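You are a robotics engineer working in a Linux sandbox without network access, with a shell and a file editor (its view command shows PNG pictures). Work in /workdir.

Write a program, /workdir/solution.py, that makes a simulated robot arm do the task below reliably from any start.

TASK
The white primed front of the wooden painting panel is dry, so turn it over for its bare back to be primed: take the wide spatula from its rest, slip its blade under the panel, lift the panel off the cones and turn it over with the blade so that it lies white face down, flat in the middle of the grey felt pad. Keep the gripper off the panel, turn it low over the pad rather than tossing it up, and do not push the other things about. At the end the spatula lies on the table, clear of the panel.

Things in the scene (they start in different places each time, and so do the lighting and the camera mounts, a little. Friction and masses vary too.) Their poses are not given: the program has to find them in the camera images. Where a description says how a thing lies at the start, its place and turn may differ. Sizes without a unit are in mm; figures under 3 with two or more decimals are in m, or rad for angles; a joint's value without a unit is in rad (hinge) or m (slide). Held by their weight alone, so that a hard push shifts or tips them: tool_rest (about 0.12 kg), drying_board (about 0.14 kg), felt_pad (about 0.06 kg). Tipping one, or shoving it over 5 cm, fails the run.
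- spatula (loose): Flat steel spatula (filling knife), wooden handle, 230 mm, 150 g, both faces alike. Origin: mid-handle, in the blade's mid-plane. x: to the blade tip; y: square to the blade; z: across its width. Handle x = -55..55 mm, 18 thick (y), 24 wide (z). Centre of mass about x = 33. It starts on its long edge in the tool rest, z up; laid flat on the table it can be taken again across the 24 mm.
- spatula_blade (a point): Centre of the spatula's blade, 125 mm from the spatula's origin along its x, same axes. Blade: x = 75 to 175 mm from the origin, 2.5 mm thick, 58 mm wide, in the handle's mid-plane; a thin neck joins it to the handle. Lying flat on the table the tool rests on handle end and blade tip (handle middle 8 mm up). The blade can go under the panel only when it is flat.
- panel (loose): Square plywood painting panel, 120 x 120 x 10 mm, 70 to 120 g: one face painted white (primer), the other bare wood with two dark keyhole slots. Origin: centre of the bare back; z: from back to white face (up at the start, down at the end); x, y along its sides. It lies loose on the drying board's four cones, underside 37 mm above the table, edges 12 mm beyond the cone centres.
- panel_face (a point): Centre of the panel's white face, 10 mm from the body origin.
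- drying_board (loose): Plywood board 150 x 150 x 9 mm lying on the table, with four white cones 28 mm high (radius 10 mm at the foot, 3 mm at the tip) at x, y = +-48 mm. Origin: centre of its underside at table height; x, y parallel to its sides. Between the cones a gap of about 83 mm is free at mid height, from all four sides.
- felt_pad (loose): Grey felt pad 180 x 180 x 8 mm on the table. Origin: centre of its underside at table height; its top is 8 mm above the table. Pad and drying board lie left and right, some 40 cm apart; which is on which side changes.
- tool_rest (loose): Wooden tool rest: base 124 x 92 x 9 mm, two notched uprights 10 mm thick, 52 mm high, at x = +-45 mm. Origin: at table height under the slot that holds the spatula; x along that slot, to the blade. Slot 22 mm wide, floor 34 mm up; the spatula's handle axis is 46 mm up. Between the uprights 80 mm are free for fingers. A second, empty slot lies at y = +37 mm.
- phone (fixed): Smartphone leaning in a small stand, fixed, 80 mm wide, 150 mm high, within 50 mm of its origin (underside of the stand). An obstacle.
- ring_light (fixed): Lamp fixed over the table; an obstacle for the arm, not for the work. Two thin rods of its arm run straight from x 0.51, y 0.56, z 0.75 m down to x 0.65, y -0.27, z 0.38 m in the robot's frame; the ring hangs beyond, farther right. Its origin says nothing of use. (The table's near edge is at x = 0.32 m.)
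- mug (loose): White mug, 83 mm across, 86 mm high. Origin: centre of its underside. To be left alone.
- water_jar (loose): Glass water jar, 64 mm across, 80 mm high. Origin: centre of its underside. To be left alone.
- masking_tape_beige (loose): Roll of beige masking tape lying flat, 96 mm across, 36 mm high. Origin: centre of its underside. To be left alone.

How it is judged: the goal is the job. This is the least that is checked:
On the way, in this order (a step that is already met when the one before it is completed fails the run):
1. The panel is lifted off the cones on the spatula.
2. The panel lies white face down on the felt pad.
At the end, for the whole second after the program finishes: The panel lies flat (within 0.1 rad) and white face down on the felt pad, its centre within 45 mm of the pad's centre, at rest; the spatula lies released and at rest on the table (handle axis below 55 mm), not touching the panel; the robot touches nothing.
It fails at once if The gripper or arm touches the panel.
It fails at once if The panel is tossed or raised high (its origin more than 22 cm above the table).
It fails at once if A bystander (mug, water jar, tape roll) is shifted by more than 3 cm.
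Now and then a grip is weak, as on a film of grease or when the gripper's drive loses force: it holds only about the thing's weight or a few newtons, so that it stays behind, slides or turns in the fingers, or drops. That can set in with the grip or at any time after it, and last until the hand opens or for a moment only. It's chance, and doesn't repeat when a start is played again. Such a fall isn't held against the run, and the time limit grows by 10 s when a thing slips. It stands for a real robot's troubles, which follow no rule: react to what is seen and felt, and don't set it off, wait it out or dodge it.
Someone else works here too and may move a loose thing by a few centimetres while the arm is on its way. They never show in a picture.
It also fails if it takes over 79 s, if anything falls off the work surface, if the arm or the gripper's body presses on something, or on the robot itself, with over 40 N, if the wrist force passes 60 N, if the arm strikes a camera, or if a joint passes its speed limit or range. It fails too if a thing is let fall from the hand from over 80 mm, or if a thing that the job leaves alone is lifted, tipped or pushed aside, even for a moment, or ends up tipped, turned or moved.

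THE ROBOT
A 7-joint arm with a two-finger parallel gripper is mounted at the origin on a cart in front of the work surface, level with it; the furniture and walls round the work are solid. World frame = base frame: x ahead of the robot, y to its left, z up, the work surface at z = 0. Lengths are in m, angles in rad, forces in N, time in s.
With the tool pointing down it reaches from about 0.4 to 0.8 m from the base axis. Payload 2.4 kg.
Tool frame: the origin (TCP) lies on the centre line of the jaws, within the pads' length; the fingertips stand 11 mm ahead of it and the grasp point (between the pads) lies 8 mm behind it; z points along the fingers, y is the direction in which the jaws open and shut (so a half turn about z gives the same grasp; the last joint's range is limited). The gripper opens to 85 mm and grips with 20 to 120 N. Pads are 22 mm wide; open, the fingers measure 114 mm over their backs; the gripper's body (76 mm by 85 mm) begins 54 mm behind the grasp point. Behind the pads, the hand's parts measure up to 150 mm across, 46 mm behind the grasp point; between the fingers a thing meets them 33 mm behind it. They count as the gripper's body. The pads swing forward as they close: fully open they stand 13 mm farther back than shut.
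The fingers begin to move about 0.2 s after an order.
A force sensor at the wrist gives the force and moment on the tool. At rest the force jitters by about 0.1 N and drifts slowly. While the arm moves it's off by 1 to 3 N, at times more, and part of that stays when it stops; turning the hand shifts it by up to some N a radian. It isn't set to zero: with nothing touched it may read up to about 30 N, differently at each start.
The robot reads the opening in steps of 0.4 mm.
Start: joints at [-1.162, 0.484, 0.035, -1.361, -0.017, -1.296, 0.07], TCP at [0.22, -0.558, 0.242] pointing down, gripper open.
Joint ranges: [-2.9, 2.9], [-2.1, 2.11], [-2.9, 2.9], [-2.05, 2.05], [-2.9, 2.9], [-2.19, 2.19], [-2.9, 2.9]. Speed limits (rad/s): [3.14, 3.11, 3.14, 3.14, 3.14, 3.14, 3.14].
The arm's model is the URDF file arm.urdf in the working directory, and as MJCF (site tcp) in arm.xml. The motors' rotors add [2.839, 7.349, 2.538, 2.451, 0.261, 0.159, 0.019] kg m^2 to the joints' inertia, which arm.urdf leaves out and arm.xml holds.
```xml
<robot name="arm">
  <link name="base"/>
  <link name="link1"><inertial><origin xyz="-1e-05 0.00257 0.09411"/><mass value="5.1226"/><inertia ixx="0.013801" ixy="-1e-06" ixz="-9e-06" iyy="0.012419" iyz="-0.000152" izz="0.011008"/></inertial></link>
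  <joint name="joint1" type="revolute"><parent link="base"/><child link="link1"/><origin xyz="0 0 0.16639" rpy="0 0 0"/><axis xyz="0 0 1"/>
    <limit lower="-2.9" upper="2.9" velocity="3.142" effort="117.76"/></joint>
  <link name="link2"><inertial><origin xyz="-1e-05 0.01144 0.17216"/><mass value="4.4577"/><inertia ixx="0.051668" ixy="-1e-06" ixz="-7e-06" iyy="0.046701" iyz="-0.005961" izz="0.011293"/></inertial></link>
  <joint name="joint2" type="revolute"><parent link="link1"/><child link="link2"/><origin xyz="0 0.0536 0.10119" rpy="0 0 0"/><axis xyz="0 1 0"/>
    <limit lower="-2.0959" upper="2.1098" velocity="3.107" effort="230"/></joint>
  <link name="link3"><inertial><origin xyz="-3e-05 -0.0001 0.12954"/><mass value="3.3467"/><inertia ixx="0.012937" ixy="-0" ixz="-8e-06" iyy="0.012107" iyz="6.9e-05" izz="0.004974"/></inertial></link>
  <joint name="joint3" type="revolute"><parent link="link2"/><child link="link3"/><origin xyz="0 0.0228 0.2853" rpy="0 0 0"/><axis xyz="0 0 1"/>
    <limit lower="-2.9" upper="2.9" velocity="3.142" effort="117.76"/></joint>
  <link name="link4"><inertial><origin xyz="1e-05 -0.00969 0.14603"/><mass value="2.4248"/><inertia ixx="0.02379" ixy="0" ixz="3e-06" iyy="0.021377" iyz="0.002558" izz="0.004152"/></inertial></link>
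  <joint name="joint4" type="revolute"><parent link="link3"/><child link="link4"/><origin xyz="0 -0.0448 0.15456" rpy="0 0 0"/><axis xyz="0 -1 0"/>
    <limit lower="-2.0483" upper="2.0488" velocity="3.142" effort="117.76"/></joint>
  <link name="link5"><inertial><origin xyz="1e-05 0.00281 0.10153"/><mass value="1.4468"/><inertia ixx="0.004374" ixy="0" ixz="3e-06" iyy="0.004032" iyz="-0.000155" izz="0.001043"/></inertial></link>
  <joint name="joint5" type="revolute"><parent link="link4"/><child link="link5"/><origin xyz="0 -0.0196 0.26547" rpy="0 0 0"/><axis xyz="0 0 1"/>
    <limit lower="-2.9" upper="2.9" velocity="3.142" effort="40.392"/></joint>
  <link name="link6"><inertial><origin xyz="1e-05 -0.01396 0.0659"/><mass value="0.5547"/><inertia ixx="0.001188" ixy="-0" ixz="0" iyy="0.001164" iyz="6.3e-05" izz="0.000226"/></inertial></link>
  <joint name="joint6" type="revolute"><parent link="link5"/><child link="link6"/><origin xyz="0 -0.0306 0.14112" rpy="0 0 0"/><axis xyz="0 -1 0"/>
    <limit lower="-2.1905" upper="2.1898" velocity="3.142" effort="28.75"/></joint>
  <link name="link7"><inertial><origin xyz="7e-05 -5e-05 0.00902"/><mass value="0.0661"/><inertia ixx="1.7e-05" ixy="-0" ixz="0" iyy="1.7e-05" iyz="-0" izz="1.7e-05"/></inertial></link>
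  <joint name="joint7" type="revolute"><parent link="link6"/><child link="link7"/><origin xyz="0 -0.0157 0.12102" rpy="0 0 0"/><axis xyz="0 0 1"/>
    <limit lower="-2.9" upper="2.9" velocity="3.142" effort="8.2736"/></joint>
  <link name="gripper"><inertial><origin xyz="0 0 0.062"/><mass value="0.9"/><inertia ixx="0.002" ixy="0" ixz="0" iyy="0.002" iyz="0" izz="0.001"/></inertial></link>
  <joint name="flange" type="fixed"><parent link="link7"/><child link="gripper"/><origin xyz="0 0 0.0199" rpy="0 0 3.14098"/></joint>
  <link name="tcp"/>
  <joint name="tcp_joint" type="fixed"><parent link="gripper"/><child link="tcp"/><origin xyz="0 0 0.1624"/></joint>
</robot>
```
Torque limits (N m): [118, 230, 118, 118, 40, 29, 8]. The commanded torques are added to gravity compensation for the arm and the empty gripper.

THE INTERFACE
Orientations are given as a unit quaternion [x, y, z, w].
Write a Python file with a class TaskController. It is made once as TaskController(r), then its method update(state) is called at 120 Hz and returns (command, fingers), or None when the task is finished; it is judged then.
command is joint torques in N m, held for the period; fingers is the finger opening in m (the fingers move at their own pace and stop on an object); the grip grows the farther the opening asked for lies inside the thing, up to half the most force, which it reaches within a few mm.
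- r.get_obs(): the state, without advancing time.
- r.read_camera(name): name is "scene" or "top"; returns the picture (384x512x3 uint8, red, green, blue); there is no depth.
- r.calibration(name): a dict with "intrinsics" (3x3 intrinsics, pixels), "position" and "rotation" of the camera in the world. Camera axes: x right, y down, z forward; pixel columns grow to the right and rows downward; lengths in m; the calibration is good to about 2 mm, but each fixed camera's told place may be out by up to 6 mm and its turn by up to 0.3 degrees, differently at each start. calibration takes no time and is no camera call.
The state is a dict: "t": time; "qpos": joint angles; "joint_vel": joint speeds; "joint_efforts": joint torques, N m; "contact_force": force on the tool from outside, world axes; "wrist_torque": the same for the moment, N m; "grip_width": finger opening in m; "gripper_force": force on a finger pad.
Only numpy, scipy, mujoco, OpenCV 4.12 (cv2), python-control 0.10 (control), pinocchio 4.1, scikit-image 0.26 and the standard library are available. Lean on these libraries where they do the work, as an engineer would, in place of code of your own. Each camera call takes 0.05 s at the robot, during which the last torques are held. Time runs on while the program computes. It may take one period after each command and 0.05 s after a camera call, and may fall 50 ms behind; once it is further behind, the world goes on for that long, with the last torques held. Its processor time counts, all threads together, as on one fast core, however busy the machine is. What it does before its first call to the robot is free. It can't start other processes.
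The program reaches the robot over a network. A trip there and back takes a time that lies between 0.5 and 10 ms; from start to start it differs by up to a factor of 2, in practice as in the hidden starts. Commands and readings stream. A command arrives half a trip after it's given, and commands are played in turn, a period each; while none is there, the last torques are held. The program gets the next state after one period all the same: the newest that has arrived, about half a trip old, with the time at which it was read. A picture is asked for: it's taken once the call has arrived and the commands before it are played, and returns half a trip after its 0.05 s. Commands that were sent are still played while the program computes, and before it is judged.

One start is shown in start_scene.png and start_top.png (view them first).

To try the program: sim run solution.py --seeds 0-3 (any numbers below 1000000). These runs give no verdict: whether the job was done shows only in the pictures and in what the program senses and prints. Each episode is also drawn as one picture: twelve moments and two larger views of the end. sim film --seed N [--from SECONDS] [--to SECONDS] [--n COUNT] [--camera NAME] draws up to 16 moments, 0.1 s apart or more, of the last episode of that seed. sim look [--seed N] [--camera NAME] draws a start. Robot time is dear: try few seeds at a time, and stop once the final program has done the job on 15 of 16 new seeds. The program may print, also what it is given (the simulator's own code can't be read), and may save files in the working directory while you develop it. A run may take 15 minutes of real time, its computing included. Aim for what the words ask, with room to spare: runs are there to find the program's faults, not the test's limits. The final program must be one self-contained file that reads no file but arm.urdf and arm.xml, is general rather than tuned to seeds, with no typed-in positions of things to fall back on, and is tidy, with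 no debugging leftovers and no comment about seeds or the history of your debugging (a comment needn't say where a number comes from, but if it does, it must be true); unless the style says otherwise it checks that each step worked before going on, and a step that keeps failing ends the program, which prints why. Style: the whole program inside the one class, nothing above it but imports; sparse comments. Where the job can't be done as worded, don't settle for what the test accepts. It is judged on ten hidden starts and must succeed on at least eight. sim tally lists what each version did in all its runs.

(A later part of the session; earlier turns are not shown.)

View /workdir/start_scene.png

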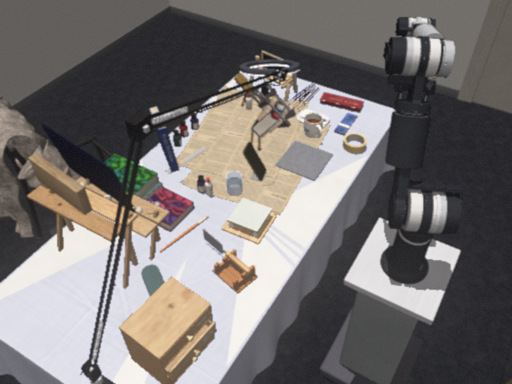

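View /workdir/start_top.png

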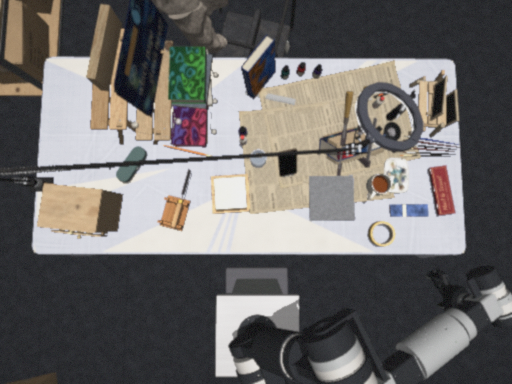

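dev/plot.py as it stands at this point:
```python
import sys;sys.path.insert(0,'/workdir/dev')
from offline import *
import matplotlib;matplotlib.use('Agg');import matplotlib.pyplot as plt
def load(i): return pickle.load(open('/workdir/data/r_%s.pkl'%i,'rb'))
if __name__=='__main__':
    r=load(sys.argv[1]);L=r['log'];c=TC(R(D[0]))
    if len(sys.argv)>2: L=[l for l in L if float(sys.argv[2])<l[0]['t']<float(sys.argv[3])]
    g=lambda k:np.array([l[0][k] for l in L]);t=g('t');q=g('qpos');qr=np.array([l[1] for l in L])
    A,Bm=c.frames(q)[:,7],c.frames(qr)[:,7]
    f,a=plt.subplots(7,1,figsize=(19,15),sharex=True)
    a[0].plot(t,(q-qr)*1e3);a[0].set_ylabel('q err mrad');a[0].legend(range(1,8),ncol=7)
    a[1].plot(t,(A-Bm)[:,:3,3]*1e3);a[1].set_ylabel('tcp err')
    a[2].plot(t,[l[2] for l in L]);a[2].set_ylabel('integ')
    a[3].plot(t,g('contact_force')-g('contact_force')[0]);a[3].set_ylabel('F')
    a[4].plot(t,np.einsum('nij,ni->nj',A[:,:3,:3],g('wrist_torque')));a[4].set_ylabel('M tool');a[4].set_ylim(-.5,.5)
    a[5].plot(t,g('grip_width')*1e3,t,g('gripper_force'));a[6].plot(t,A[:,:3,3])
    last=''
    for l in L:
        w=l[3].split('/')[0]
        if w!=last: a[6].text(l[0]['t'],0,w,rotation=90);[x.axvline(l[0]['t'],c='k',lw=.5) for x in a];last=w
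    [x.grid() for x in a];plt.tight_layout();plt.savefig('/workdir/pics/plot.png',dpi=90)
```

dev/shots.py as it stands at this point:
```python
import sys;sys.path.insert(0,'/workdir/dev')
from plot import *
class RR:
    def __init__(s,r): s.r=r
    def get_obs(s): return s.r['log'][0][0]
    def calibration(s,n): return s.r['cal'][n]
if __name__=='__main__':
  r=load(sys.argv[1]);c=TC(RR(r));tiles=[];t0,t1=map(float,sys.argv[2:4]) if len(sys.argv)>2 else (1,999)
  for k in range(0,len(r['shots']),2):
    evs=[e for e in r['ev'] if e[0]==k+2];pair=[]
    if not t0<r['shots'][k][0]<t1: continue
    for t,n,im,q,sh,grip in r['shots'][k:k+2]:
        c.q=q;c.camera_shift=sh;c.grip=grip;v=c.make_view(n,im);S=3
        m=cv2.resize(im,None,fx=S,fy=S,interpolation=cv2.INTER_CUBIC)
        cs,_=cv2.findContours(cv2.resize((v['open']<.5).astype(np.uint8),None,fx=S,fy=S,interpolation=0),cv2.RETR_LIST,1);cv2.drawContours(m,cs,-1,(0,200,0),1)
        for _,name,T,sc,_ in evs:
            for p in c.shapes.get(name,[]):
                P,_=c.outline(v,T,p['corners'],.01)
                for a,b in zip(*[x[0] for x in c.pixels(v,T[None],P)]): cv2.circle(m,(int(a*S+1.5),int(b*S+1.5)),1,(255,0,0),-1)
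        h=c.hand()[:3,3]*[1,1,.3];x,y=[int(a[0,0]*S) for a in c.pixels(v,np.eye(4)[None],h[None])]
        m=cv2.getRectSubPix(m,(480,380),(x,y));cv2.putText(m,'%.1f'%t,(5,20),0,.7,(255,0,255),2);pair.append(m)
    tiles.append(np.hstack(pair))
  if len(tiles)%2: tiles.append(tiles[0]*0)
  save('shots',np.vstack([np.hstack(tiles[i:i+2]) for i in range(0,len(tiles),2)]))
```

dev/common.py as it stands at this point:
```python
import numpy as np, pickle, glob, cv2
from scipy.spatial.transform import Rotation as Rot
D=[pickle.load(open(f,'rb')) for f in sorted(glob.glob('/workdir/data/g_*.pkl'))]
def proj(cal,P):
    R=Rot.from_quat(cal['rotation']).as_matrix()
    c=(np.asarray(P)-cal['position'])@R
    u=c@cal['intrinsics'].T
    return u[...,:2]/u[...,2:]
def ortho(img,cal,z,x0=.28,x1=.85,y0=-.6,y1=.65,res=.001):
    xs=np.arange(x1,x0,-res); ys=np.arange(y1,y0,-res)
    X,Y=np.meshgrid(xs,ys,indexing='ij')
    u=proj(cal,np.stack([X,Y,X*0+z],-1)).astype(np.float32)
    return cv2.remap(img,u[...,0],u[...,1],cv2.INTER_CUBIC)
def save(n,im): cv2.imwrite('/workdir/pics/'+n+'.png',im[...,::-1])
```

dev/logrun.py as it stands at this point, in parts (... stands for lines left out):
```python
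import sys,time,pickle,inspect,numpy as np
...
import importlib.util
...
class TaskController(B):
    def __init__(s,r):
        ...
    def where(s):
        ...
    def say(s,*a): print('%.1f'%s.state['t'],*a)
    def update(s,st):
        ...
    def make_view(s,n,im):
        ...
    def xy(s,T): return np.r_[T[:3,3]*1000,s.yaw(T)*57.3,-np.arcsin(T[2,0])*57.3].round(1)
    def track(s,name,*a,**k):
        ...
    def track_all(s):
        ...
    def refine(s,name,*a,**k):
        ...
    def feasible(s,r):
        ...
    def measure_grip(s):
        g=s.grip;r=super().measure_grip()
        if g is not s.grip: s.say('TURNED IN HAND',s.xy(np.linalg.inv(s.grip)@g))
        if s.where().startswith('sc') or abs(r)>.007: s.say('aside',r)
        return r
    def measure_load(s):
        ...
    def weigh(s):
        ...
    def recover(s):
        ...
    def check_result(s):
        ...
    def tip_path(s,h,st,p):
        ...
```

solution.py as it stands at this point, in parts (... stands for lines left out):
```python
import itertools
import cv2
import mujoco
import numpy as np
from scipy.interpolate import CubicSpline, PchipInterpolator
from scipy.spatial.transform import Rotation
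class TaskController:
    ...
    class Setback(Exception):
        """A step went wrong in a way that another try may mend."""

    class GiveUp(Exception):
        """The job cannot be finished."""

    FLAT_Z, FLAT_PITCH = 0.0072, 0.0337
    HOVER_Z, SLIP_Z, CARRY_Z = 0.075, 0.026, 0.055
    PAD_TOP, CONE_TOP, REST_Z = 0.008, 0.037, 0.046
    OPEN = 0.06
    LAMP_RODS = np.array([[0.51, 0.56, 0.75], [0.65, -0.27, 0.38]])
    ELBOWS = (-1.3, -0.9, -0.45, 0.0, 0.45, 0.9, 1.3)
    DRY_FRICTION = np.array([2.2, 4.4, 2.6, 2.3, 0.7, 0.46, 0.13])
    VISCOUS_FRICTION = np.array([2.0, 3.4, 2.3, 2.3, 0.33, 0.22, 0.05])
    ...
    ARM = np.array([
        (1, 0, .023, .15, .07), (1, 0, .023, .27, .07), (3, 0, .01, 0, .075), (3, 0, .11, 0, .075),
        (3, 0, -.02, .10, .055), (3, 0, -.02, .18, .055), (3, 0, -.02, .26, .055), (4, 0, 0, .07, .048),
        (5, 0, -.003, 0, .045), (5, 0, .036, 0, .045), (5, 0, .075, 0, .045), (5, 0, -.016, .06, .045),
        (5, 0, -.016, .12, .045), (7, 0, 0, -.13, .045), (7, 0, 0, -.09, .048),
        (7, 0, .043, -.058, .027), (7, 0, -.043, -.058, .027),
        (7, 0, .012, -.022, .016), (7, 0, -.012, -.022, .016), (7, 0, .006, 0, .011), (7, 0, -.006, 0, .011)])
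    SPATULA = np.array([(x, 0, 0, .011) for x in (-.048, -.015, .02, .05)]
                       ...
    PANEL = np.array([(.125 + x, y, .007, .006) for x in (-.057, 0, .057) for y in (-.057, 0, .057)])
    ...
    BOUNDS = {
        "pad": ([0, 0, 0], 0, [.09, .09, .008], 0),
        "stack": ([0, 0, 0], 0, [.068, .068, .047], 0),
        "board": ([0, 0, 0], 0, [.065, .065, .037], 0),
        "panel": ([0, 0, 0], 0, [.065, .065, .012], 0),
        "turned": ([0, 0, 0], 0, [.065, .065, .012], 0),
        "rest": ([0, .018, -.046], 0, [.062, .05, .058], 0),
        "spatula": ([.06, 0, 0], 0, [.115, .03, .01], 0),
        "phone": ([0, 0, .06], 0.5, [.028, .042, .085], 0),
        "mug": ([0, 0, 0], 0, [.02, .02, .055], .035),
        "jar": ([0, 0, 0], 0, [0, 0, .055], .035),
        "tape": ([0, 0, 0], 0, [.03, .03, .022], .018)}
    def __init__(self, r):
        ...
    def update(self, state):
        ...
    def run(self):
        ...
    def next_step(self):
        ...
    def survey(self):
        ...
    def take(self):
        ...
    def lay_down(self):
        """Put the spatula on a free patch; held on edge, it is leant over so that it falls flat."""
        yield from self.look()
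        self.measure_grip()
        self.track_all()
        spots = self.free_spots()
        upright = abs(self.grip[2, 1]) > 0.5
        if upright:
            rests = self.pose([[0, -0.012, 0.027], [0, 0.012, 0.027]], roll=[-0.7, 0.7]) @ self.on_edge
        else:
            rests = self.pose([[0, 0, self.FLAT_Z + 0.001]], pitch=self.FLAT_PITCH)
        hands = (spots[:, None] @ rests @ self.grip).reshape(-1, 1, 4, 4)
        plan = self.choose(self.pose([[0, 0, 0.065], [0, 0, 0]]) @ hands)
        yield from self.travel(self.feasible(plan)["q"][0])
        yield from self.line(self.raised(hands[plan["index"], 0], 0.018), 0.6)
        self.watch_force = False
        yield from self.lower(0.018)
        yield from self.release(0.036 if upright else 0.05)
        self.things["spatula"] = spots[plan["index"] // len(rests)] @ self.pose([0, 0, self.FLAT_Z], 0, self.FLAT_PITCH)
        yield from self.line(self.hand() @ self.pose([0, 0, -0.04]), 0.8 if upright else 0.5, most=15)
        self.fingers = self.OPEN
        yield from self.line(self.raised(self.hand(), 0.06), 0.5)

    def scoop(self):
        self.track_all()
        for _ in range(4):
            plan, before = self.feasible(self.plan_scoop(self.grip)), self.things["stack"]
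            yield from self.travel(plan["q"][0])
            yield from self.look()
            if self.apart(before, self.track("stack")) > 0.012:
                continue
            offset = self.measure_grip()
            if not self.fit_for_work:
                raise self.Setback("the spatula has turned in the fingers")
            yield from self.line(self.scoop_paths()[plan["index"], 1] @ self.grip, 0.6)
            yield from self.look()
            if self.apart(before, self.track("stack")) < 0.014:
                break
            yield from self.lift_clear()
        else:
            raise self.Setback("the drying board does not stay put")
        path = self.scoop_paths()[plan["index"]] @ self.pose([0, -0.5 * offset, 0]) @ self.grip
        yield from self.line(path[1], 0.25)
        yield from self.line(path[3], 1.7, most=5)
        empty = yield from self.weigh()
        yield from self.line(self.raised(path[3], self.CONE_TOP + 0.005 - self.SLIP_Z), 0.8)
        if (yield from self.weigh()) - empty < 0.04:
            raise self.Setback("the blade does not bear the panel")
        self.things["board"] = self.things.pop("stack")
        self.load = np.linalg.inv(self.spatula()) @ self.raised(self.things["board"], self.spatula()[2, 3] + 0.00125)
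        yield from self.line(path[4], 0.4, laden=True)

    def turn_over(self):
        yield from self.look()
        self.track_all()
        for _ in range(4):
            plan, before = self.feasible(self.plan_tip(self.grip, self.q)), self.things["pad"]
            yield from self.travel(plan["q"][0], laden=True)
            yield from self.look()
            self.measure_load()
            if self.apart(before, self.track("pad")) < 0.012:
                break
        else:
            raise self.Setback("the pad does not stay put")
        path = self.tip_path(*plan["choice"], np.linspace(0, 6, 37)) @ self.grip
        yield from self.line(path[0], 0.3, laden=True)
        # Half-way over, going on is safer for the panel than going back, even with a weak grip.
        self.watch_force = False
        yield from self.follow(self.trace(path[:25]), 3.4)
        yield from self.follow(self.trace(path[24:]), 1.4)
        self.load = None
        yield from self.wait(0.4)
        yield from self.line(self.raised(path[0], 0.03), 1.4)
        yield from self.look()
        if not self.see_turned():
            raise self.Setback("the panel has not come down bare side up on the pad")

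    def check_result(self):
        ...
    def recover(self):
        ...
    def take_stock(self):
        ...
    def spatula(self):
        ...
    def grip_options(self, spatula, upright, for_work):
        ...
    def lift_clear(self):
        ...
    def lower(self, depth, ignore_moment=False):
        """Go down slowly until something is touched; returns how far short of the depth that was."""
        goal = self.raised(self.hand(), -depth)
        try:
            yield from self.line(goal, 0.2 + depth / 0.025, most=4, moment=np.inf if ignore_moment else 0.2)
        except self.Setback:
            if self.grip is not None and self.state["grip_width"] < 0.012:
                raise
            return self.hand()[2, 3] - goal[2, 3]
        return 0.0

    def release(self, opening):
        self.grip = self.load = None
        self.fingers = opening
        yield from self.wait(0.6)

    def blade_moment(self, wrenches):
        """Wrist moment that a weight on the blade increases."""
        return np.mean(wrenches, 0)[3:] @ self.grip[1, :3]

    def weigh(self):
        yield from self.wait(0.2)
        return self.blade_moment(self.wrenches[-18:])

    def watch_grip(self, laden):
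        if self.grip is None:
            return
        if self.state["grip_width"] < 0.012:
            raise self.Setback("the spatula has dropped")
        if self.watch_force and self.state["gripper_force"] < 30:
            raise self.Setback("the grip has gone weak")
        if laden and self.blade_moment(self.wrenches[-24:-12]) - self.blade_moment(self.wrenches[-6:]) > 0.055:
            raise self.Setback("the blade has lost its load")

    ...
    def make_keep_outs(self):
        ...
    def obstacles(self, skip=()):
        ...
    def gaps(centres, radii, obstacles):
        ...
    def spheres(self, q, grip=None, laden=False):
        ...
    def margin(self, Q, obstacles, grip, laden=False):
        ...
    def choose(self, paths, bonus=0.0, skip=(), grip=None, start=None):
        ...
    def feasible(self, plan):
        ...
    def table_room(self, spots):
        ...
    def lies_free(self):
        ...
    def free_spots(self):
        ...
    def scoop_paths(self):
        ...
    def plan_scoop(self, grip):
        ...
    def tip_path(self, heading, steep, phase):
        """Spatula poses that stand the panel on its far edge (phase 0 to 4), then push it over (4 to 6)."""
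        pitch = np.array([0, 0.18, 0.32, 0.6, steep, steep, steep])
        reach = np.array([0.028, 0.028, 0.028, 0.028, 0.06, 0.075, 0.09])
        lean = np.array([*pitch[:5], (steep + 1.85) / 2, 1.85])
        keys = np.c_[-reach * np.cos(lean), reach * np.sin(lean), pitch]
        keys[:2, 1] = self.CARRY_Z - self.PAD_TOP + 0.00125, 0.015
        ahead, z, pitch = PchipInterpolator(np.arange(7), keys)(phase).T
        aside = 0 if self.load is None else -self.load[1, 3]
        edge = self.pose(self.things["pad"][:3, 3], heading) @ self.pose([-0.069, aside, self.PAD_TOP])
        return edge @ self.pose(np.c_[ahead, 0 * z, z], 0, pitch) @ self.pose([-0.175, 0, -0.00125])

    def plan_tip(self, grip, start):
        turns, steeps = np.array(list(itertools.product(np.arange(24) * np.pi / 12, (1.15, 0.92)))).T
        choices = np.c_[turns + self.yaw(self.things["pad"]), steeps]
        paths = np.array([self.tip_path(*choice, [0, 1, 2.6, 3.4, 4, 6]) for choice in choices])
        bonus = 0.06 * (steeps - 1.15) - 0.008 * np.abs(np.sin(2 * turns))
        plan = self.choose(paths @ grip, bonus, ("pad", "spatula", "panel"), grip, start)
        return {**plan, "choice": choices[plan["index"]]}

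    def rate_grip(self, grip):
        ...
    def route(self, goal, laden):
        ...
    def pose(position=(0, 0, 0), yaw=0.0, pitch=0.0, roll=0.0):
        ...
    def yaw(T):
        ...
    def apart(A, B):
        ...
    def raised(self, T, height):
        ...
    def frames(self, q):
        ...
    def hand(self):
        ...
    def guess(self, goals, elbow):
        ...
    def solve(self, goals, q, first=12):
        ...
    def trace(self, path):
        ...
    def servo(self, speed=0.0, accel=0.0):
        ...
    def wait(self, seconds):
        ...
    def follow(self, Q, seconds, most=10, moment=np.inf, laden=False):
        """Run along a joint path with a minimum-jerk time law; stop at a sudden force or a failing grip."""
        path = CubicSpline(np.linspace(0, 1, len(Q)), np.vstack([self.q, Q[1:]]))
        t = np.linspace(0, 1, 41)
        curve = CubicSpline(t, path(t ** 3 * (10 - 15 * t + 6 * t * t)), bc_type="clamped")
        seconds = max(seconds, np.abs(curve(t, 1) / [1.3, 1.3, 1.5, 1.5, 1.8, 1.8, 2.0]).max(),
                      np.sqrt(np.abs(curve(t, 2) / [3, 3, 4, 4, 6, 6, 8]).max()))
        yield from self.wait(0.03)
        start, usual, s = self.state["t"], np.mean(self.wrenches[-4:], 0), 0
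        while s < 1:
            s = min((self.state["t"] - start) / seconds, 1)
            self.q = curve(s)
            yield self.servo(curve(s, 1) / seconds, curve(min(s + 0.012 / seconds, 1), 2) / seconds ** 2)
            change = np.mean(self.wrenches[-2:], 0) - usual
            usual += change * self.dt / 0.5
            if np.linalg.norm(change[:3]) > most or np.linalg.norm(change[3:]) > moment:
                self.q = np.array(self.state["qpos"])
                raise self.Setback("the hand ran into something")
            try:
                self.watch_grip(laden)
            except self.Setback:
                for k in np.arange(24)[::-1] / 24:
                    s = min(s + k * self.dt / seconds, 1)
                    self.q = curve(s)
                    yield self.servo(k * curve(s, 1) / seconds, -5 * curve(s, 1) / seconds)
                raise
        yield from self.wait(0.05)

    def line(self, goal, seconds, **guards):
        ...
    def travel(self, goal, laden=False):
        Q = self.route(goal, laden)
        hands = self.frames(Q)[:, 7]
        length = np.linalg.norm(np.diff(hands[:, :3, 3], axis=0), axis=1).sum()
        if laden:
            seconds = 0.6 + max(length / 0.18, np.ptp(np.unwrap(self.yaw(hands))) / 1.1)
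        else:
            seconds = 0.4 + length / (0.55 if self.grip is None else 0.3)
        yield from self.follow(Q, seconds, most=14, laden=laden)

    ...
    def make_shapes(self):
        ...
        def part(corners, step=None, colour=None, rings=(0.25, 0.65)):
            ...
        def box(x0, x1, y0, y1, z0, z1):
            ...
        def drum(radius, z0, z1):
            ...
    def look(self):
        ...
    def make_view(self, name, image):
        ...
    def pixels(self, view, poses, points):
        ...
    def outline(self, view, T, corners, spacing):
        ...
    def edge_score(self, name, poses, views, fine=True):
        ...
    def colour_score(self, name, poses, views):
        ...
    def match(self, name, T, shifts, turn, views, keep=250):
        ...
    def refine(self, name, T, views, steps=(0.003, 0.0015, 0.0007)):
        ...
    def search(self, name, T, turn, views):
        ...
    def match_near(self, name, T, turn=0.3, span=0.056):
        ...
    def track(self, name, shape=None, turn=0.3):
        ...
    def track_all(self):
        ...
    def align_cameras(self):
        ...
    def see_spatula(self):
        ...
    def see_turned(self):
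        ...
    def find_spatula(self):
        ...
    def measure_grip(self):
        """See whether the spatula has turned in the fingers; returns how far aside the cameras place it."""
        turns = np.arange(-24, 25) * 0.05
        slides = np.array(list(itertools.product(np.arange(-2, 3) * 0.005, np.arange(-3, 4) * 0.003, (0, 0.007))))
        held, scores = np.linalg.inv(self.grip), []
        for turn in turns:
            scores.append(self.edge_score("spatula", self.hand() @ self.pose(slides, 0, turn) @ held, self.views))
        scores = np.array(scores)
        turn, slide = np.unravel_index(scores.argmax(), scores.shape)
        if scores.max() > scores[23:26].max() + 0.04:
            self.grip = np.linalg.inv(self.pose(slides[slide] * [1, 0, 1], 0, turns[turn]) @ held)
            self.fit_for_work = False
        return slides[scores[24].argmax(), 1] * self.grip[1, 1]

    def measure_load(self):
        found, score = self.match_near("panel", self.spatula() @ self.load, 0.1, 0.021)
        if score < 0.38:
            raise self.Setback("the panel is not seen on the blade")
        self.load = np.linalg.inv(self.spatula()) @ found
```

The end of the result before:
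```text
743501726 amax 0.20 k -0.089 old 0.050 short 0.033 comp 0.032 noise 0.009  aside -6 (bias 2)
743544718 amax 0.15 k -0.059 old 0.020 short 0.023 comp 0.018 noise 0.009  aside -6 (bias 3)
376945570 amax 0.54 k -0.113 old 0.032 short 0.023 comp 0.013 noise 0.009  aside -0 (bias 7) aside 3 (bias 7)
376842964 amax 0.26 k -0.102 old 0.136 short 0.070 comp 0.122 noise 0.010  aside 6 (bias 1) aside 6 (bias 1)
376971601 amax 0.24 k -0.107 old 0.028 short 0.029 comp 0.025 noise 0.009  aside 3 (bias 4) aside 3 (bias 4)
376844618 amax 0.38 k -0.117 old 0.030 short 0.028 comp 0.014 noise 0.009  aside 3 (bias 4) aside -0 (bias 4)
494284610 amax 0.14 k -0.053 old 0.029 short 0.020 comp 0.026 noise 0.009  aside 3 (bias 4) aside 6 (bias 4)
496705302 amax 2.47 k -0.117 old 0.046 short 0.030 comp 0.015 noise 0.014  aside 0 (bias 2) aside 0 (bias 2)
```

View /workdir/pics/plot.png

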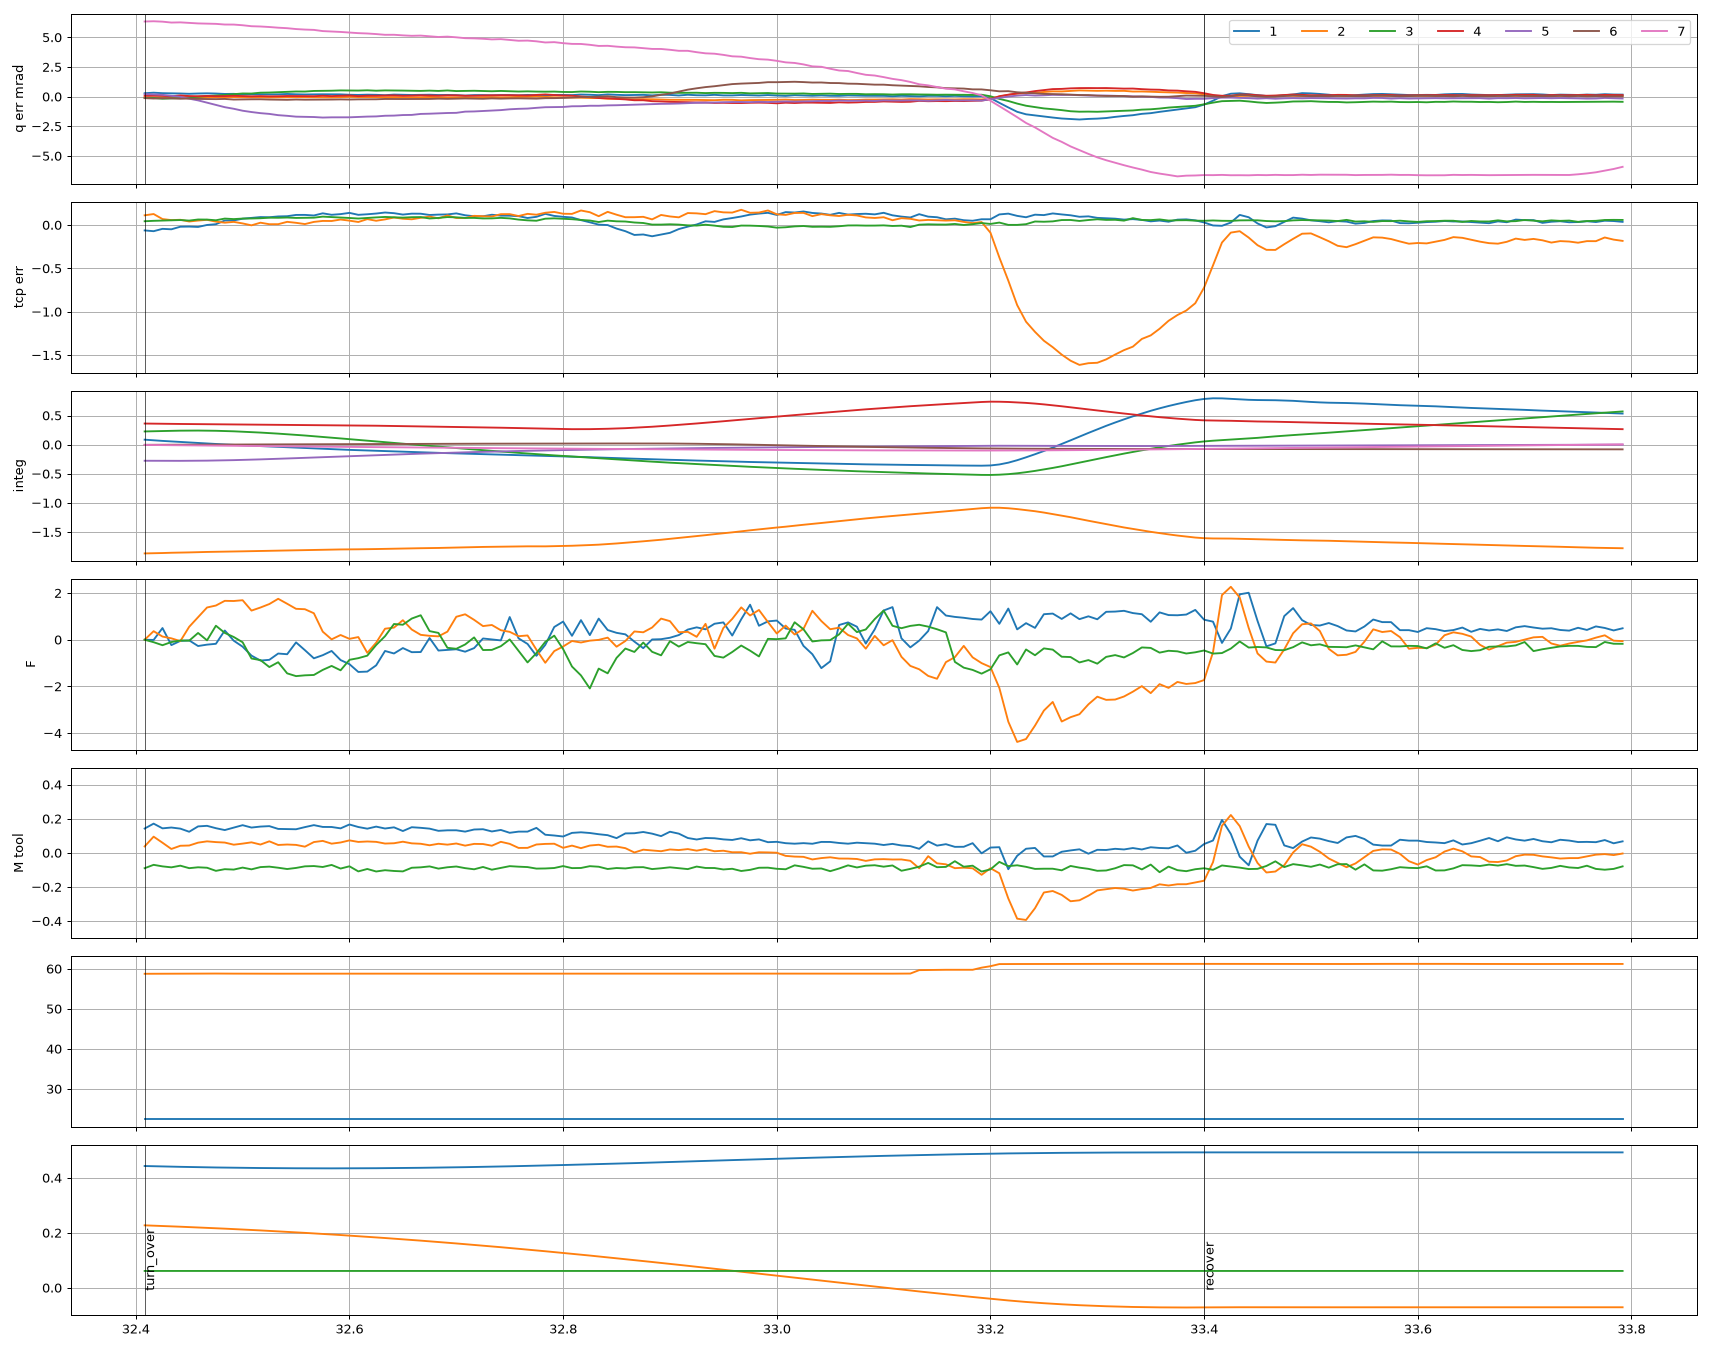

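```bash
cd /workdir/dev; python plot.py 376842964 22 39; cd ..; sim film --seed 5 --from 26.5 --to 36.5 --n 16
```

View /workdir/pics/plot.png

```text
picture: /workdir/pics/part_0_5.png
```

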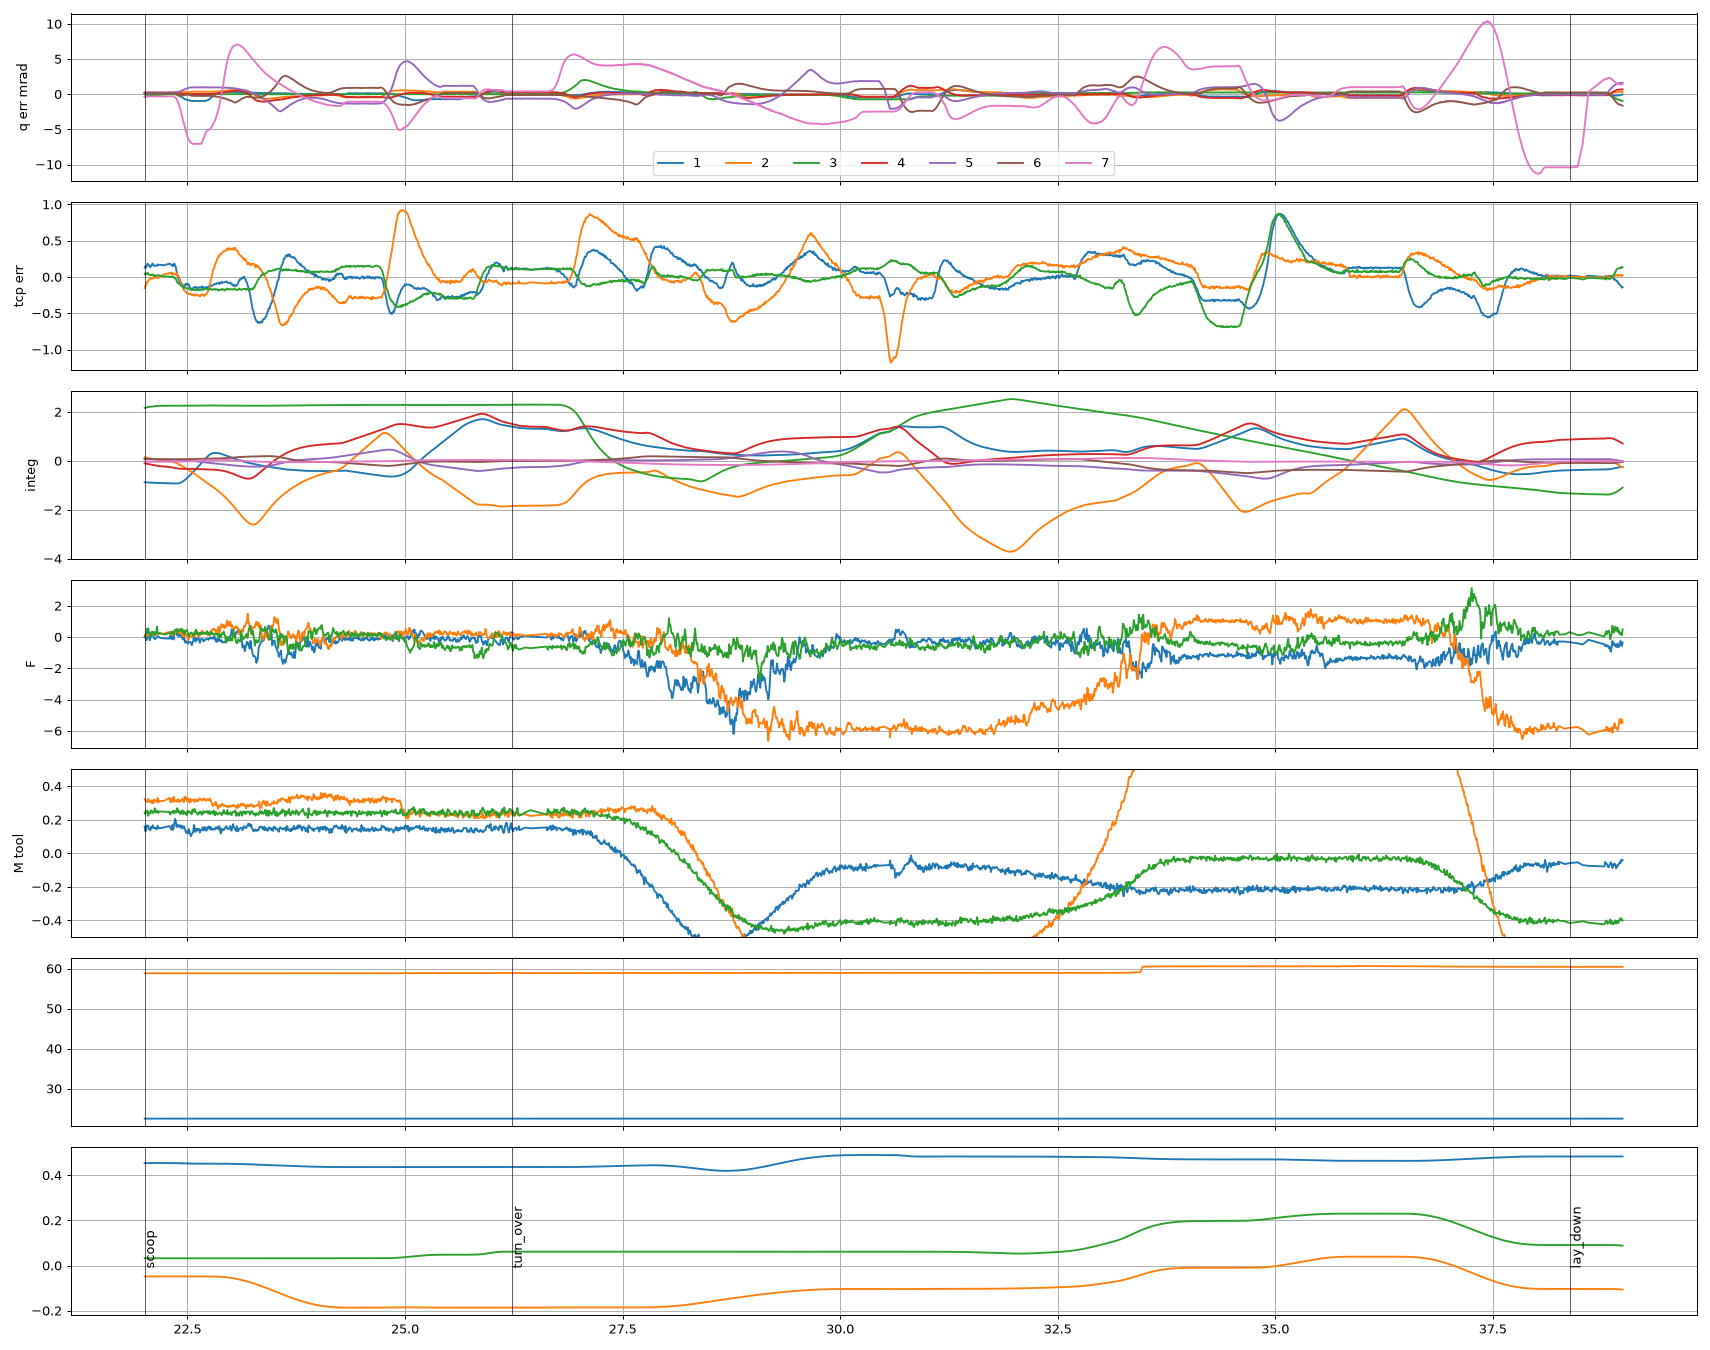

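```bash
cd /workdir/dev; cat > ana2.py <<'E'
from shots import *
import glob
from scipy.signal import lfilter
for f in sorted(glob.glob('/workdir/data/r_*.pkl'),key=os.path.getmtime)[int(sys.argv[1]):]:
    r=pickle.load(open(f,'rb'));L=r['log'];c=TC(RR(r));g=lambda k:np.array([l[0][k] for l in L]);W=np.array([l[3] for l in L])
    A=c.frames(g('qpos'))[:,7,:3,:3];F=g('contact_force');Ft=np.einsum('nij,ni->nj',A,F);Mt=np.einsum('nij,ni->nj',A,g('wrist_torque'));M=Mt[:,1]
    def hp(X,sel):
        out=0;on=False
        for i in range(4,len(X)):
            if not sel(W[i]) or not W[i].endswith('follow'): on=False;continue
            if not on: u=X[i-3:i+1].mean(0);on=True
            ch=X[i-1:i+1].mean(0)-u;u=u+ch/60;out=max(out,np.linalg.norm(ch))
        return out
    idx=[i for i in range(len(L)) if W[i].startswith('turn_over/travel')]
    res=[np.polyval(np.polyfit(np.arange(20),M[i-25:i-5],1),22.5)-M[i-4:i].mean() for i in idx]
    print(f[-13:-4],'|F0| %.0f'%np.linalg.norm(F[0]),'travel tool %.1f world %.1f'%(hp(Ft,lambda w:'travel' in w),hp(F,lambda w:'travel' in w)),'tip %.1f'%hp(Ft,lambda w:w in('turn_over/follow','turn_over/line/follow')),'scoop %.1f'%hp(Ft,lambda w:w.startswith('scoop/line')),'lower %.1f %.2f'%(hp(Ft,lambda w:'take/lower' in w),hp(Mt,lambda w:'take/lower' in w)),'lay %.1f'%hp(Ft,lambda w:'lay_down/line' in w),'step %.3f'%np.abs(res or [0]).max())
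E
OMP_NUM_THREADS=1 python ana2.py 0
```

View /workdir/pics/part_0_5.png

```text
743501726 |F0| 10 travel tool 4.4 world 5.9 tip 6.0 scoop 1.2 lower 0.0 0.00 lay 10.0 step 0.037
743544718 |F0| 5 travel tool 3.4 world 5.2 tip 7.2 scoop 1.3 lower 0.0 0.00 lay 1.8 step 0.029
376945570 |F0| 2 travel tool 3.8 world 3.8 tip 2.6 scoop 1.7 lower 0.7 0.03 lay 1.7 step 0.023
376842964 |F0| 6 travel tool 7.4 world 3.9 tip 6.1 scoop 1.6 lower 0.8 0.03 lay 2.0 step 0.032
376971601 |F0| 6 travel tool 4.8 world 4.2 tip 4.7 scoop 1.2 lower 0.6 0.03 lay 2.0 step 0.040
376844618 |F0| 7 travel tool 4.0 world 3.2 tip 6.1 scoop 1.4 lower 0.7 0.02 lay 1.9 step 0.039
494284610 |F0| 7 travel tool 5.0 world 6.0 tip 2.5 scoop 1.2 lower 0.8 0.03 lay 1.9 step 0.022
496705302 |F0| 5 travel tool 7.2 world 4.7 tip 5.1 scoop 1.5 lower 0.9 0.03 lay 2.9 step 0.233
```

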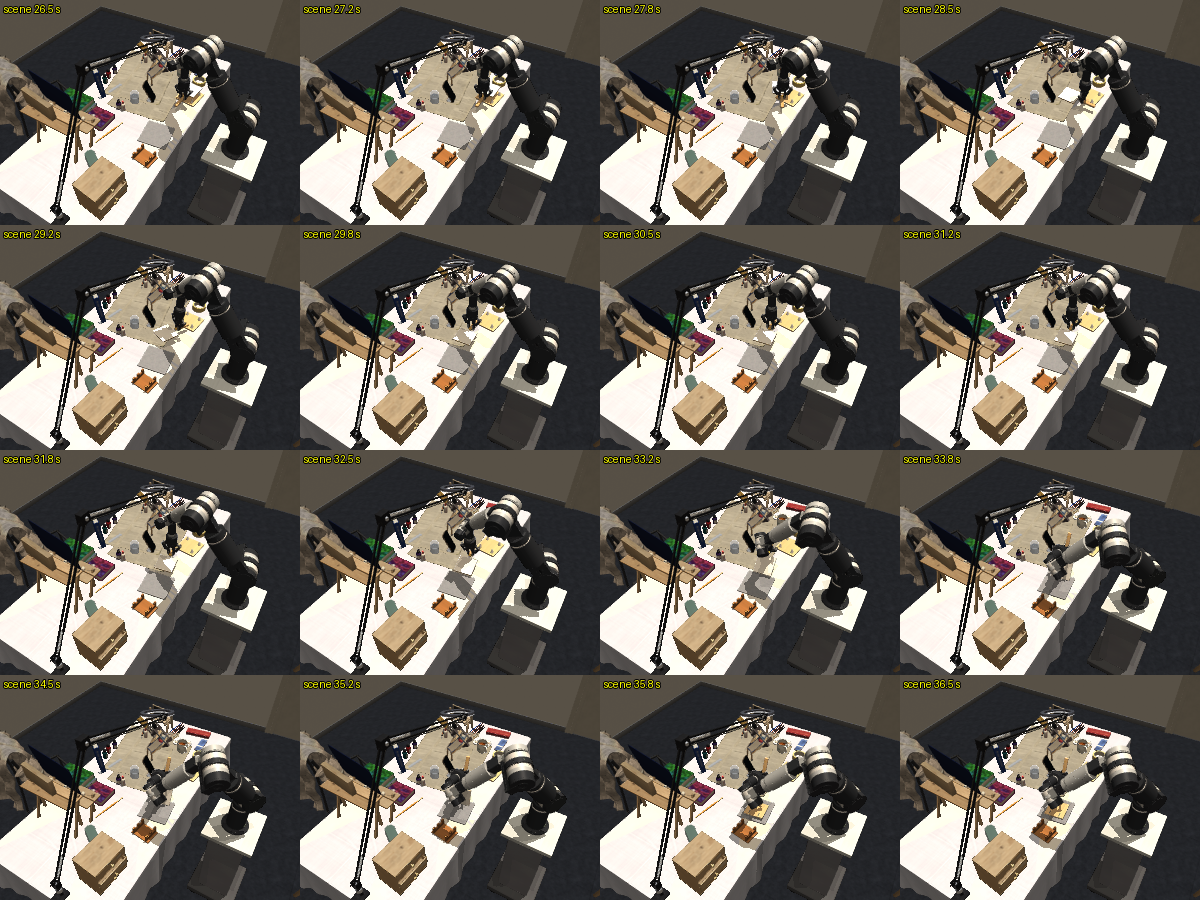

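```bash
cd /workdir; python -c "
import sys;sys.path.insert(0,'dev')
from common import *
print(np.sort([np.linalg.norm(d['obs']['contact_force']) for d in D]).round())"
python - <<'E'
s=open('solution.py').read()
def rep(a,b):
    global s
    assert s.count(a)==1,a
    s=s.replace(a,b)
rep("0.075, 0.026, 0.055","0.075, 0.026, 0.058")
rep("            offset = self.measure_grip()\n","            self.measure_grip()\n")
rep('''path = self.scoop_paths()[plan["index"]] @ self.pose([0, -0.5 * offset, 0]) @ self.grip''','''path = self.scoop_paths()[plan["index"]] @ self.grip''')
rep('''        """See whether the spatula has turned in the fingers; returns how far aside the cameras place it."""''','''        """See whether the spatula has turned in the fingers, and if so take note of how it sits now."""''')
rep("        return slides[scores[24].argmax(), 1] * self.grip[1, 1]\n","")
rep('''        if score < 0.38:
            raise self.Setback("the panel is not seen on the blade")
        self.load = np.linalg.inv(self.spatula()) @ found''','''        if score < 0.33:
            raise self.Setback("the panel is not seen on the blade")
        if score > 0.5:
            self.load = np.linalg.inv(self.spatula()) @ found''')
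rep('''        yield from self.line(path[0], 0.3, laden=True)''','''        yield from self.line(path[0], 0.4)''')
rep("self.trace(path[:25]), 3.4)","self.trace(path[:25]), 3.4, most=15)")
rep("self.raised(path[0], 0.03), 1.4)","self.raised(path[0], 0.03), 1.4, most=15)")
rep("most=14, laden","most=15, laden")
rep("self.dt / 0.5","self.dt / 0.2")
rep("0.2 + depth / 0.025","0.2 + depth / 0.02")
rep("[-0.069, aside","[-0.073, aside")
rep("0.008 * np.abs(np.sin(2 * turns))","0.018 * np.abs(np.sin(2 * turns))")
rep('''    def blade_moment(self, wrenches):
        """Wrist moment that a weight on the blade increases."""
        return np.mean(wrenches, 0)[3:] @ self.grip[1, :3]
''','''    def blade_moments(self, count):
        """The latest readings of the wrist moment that a weight on the blade increases."""
        return np.array(self.wrenches[-count:])[:, 3:] @ self.grip[1, :3]
''')
rep("self.blade_moment(self.wrenches[-18:])","self.blade_moments(18).mean()")
rep('''        if laden and self.blade_moment(self.wrenches[-24:-12]) - self.blade_moment(self.wrenches[-6:]) > 0.055:
            raise self.Setback("the blade has lost its load")''','''        if laden:
            moments = self.blade_moments(30)
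            trend = np.polyfit(np.arange(24), moments[:24], 1)
            if abs(np.polyval(trend, 27) - moments[25:].mean()) > 0.06:
                raise self.Setback("the load on the blade has jumped")''')
open('solution.py','w').write(s)
s=open('dev/logrun.py').read()
s=s.replace("        if s.where().startswith('sc') or abs(r)>.007: s.say('aside',r)\n","")
open('dev/logrun.py','w').write(s)
E
cat > dev/mk.py <<'E'
import sys
# name, step prefix, nth entry of that prefix, delay, extra opening, duration
s=open('/workdir/dev/logrun.py').read()
name,pre,nth,delay,extra,dur=sys.argv[1:7]
s+=f'''
Base=TaskController
class TaskController(Base):
    n=0;was=False;t0=None;w=None
    def update(s,st):
        o=super().update(st)
        now=s.log[-1][3].startswith({pre!r})
        if now and not s.was:
            s.n+=1
            if s.n=={nth}: s.t0=st['t']+{delay}
        s.was=now
        if o is not None and s.t0 is not None and s.t0<st['t']<s.t0+{dur}:
            if s.w is None: s.w=st['grip_width'];s.say('INJECT',s.log[-1][3],s.xy(s.hand()))
            return o[0],max(o[1],s.w+{extra})
        return o
'''
open(f'/workdir/dev/inj_{name}.py','w').write(s)
E
cd dev; python mk.py A lay_down/travel 1 0.9 0.008 0.6; python mk.py B scoop/line 2 1.1 0.008 0.6; python mk.py C turn_over/travel 1 1.6 0.003 0.5; python mk.py D take/lift_clear 1 0.15 0.004 0.6; cd ..
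(sim run dev/inj_A.py --seeds 8 > A.txt; sim run dev/inj_B.py --seeds 9 > B.txt; sim run dev/inj_C.py --seeds 10 > C.txt;  sim run dev/inj_D.py --seeds 11 > D.txt); cat A.txt B.txt C.txt D.txt; rm [ABCD].txt
```

```text
[ 2.  3.  4.  4.  4.  4.  5.  5.  5.  5.  5.  6.  6.  6.  7.  7.  7.  7.
  8.  8. 10. 10. 11. 11.]
seed 8: ran (27.72 s, 1.69 s of it while the program computed)
  peaks (forces smoothed over 0.04 s; joint_speed as a share of its limit): {'wrist_N': 8.39, 'joint_speed': 0.41}; upsets: ['felt_pad was moved 16 mm at 3.5 s']
  printed:
    log 833929411
    9.3 MOVED pad [517.2 204.9   0.    1.4  -0. ] [525.7 218.9   0.    1.7  -0. ]
    10.2 INJECT lay_down/travel/follow [474.7 264.1  91.2 -14.5   7.4]
    lay_down: the grip has gone weak
    10.6 RECOVER
    recover: the spatula has dropped
    11.3 RECOVER
    13.1 tight route None room 0.002 [ 0.44  0.65 -0.   -1.5  -0.1  -1.47  1.13]
    16.0 MOVED mug [ 579.9 -466.3    0.     4.8   -0. ] [ 581.4 -475.3    0.     8.9   -0. ]
    16.4 recovered {'spatula': array([425.8, 115.1,   7.2, -40.9,   1.9]), 'stack': array([ 506.4, -225. ,    0. ,   -1.1,   -0. ])} False
    16.6 tight take 1 room -0.010 [ 0.29  0.4   0.   -1.96 -0.   -0.78  1.  ]
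    take: no posture leaves enough room
    16.6 RECOVER
    19.5 recovered {'spatula': array([425.8, 115.1,   7.2, -40.9,   1.9]), 'stack': array([ 506.4, -225. ,    0. ,   -1.1,   -0. ])} False
    19.7 tight take 1 room -0.010 [ 0.29  0.4   0.   -1.96 -0.   -0.78  1.  ]
    take: no posture leaves enough room
    19.7 RECOVER
    22.7 recovered {'spatula': array([425.1, 115.8,   7.2, -40.9,   1.9]), 'stack': array([ 506.4, -225. ,    0. ,   -1.1,   -0. ])} False
    22.9 tight take 1 room -0.011 [ 0.29  0.39  0.   -1.96 -0.   -0.78  1.  ]
    take: no posture leaves enough room
    22.9 RECOVER
    25.9 recovered {'spatula': array([425.1, 115.8,   7.2, -40.9,   1.9]), 'stack': array([ 506.4, -225. ,    0. ,   -1.1,   -0. ])} False
    26.1 tight take 1 room -0.010 [ 0.29  0.4   0.   -1.96 -0.   -0.78  1.  ]
    take: no posture leaves enough room
    Stopped: take keeps failing
seed 8 drawn, picture: /workdir/pics/film_33_8.png
1 run
seed 9: ran (78.9 s, 2.42 s of it while the program computed)
  peaks (forces smoothed over 0.04 s; joint_speed as a share of its limit): {'wrist_N': 16.3, 'joint_speed': 0.62}; upsets: ['felt_pad was moved 22 mm at 3.5 s']
  printed:
    log 954787437
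    0.9 track rest [480.5 370.8  46.   12.6  -0. ] moved 6.8 0.66
    9.1 MOVED pad [551.1 172.3   0.    5.   -0. ] [532.3 162.3   0.    5.   -0. ]
    16.0 track spatula [507.8 -79.3   7.2 135.    1.9] moved 7.8 0.56
    23.2 tight scoop 9 room 0.014 [ 0.09  0.57  0.   -1.69 -0.04 -0.9  -1.24]
    27.4 INJECT scoop/line/follow [540.9 -39.4  32.3  77.8   1.9]
    scoop: the grip has gone weak
    27.9 RECOVER
    recover: the spatula has dropped
    28.6 RECOVER
    32.8 recovered {'spatula': array([ 543. ,  -46.4,    7.2, -102.6,    1.9]), 'stack': array([ 501.5, -221.9,    0. ,  -12.2,   -0. ])} False
    33.0 tight take 0 room 0.007 [-0.07  0.54  0.   -1.72 -0.   -0.88 -1.43]
    35.1 track spatula [ 545.3  -31.9    7.2 -101.9    1.9] moved 15.3 0.47
    36.5 track spatula [ 542.1  -45.2    7.2 -101.9    1.9] moved 13.7 0.51
    36.5 tight take 0 room 0.008 [-0.07  0.54  0.   -1.72 -0.   -0.88 -1.44]
    54.1 tight scoop 9 room 0.014 [ 0.09  0.57  0.   -1.69 -0.04 -0.9  -1.24]
    59.6 weight 0.113
    64.3 load [132.7  -5.6   1.3  90.    0. ] 0.60
    71.9 MOVED mug [ 582.5 -465.4    0.     4.1   -0. ] [ 578.5 -456.9    0.     2.    -0. ]
    77.1 track spatula [447.7 -34.5   7.2  13.3   1.9] moved 11.0 0.57
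    Done: the panel lies bare side up, 6 mm from the pad's centre.
    77.1 landed ahead 5 aside 3 head 65 steep 1.15 mingrip 0
seed 9 drawn, picture: /workdir/pics/film_34_9.png
1 run
seed 10: ran (63.88 s, 2.74 s of it while the program computed)
  peaks (forces smoothed over 0.04 s; joint_speed as a share of its limit): {'wrist_N': 16.59, 'joint_speed': 0.62}
  printed:
    log 254239618
    lay_down: the hand ran into something
    11.9 RECOVER
    12.2 recovered {'stack': array([518.4, 123.1,   0. ,  -9.6,  -0. ])} False
    21.9 track spatula [600.  299.8   7.2  88.    1.9] moved 2.0 0.45
    32.8 weight 0.101
    35.1 INJECT turn_over/travel/follow [499.2  -0.4  64.3 -38.1   1.9]
    turn_over: the grip has gone weak
    35.5 RECOVER
    recover: the spatula has dropped
    36.1 RECOVER
    40.1 recovered {'spatula': array([525.4, -20.8,   7.2, 171.1,   1.9]), 'panel': array([403.1,  -0.8,   4.7, 171.5,   1.9])} False
    49.3 load [121.   -1.4   1.6   0.3   0. ] 0.61
    Done: the panel lies bare side up, 13 mm from the pad's centre.
    62.1 landed ahead -13 aside 2 head 260 steep 1.15 mingrip 0
seed 10 drawn, picture: /workdir/pics/film_35_10.png
1 run
seed 11: ran (60.92 s, 2.25 s of it while the program computed)
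  peaks (forces smoothed over 0.04 s; joint_speed as a share of its limit): {'wrist_N': 20.26, 'joint_speed': 0.62}
  printed:
    log 477292944
    8.3 INJECT take/lift_clear/line/follow [526.3 356.8  53.  -30.    0. ]
    take: the grip has gone weak
    8.7 RECOVER
    recover: the spatula has dropped
    9.4 RECOVER
    14.6 recovered {'spatula': array([509.7, 361.3,  46. , -31.8,  -0. ]), 'stack': array([540.3, 176.5,   0. ,  -0.4,  -0. ])} True
    30.9 track spatula [483.8 -24.    7.2 136.1   1.9] moved 17.6 0.55
    32.2 track spatula [483.8 -24.8   7.2 136.1   1.9] moved 0.8 0.48
    36.3 tight scoop 3 room 0.014 [ 0.24  0.69 -0.45 -1.6   0.39 -0.95 -1.92]
    41.8 weight 0.082
    46.3 load [128.6 -12.8   1.3 -89.7   0. ] 0.63
    Done: the panel lies bare side up, 12 mm from the pad's centre.
    59.1 landed ahead 12 aside 2 head 274 steep 1.15 mingrip 59
seed 11 drawn, picture: /workdir/pics/film_36_11.png
1 run
```

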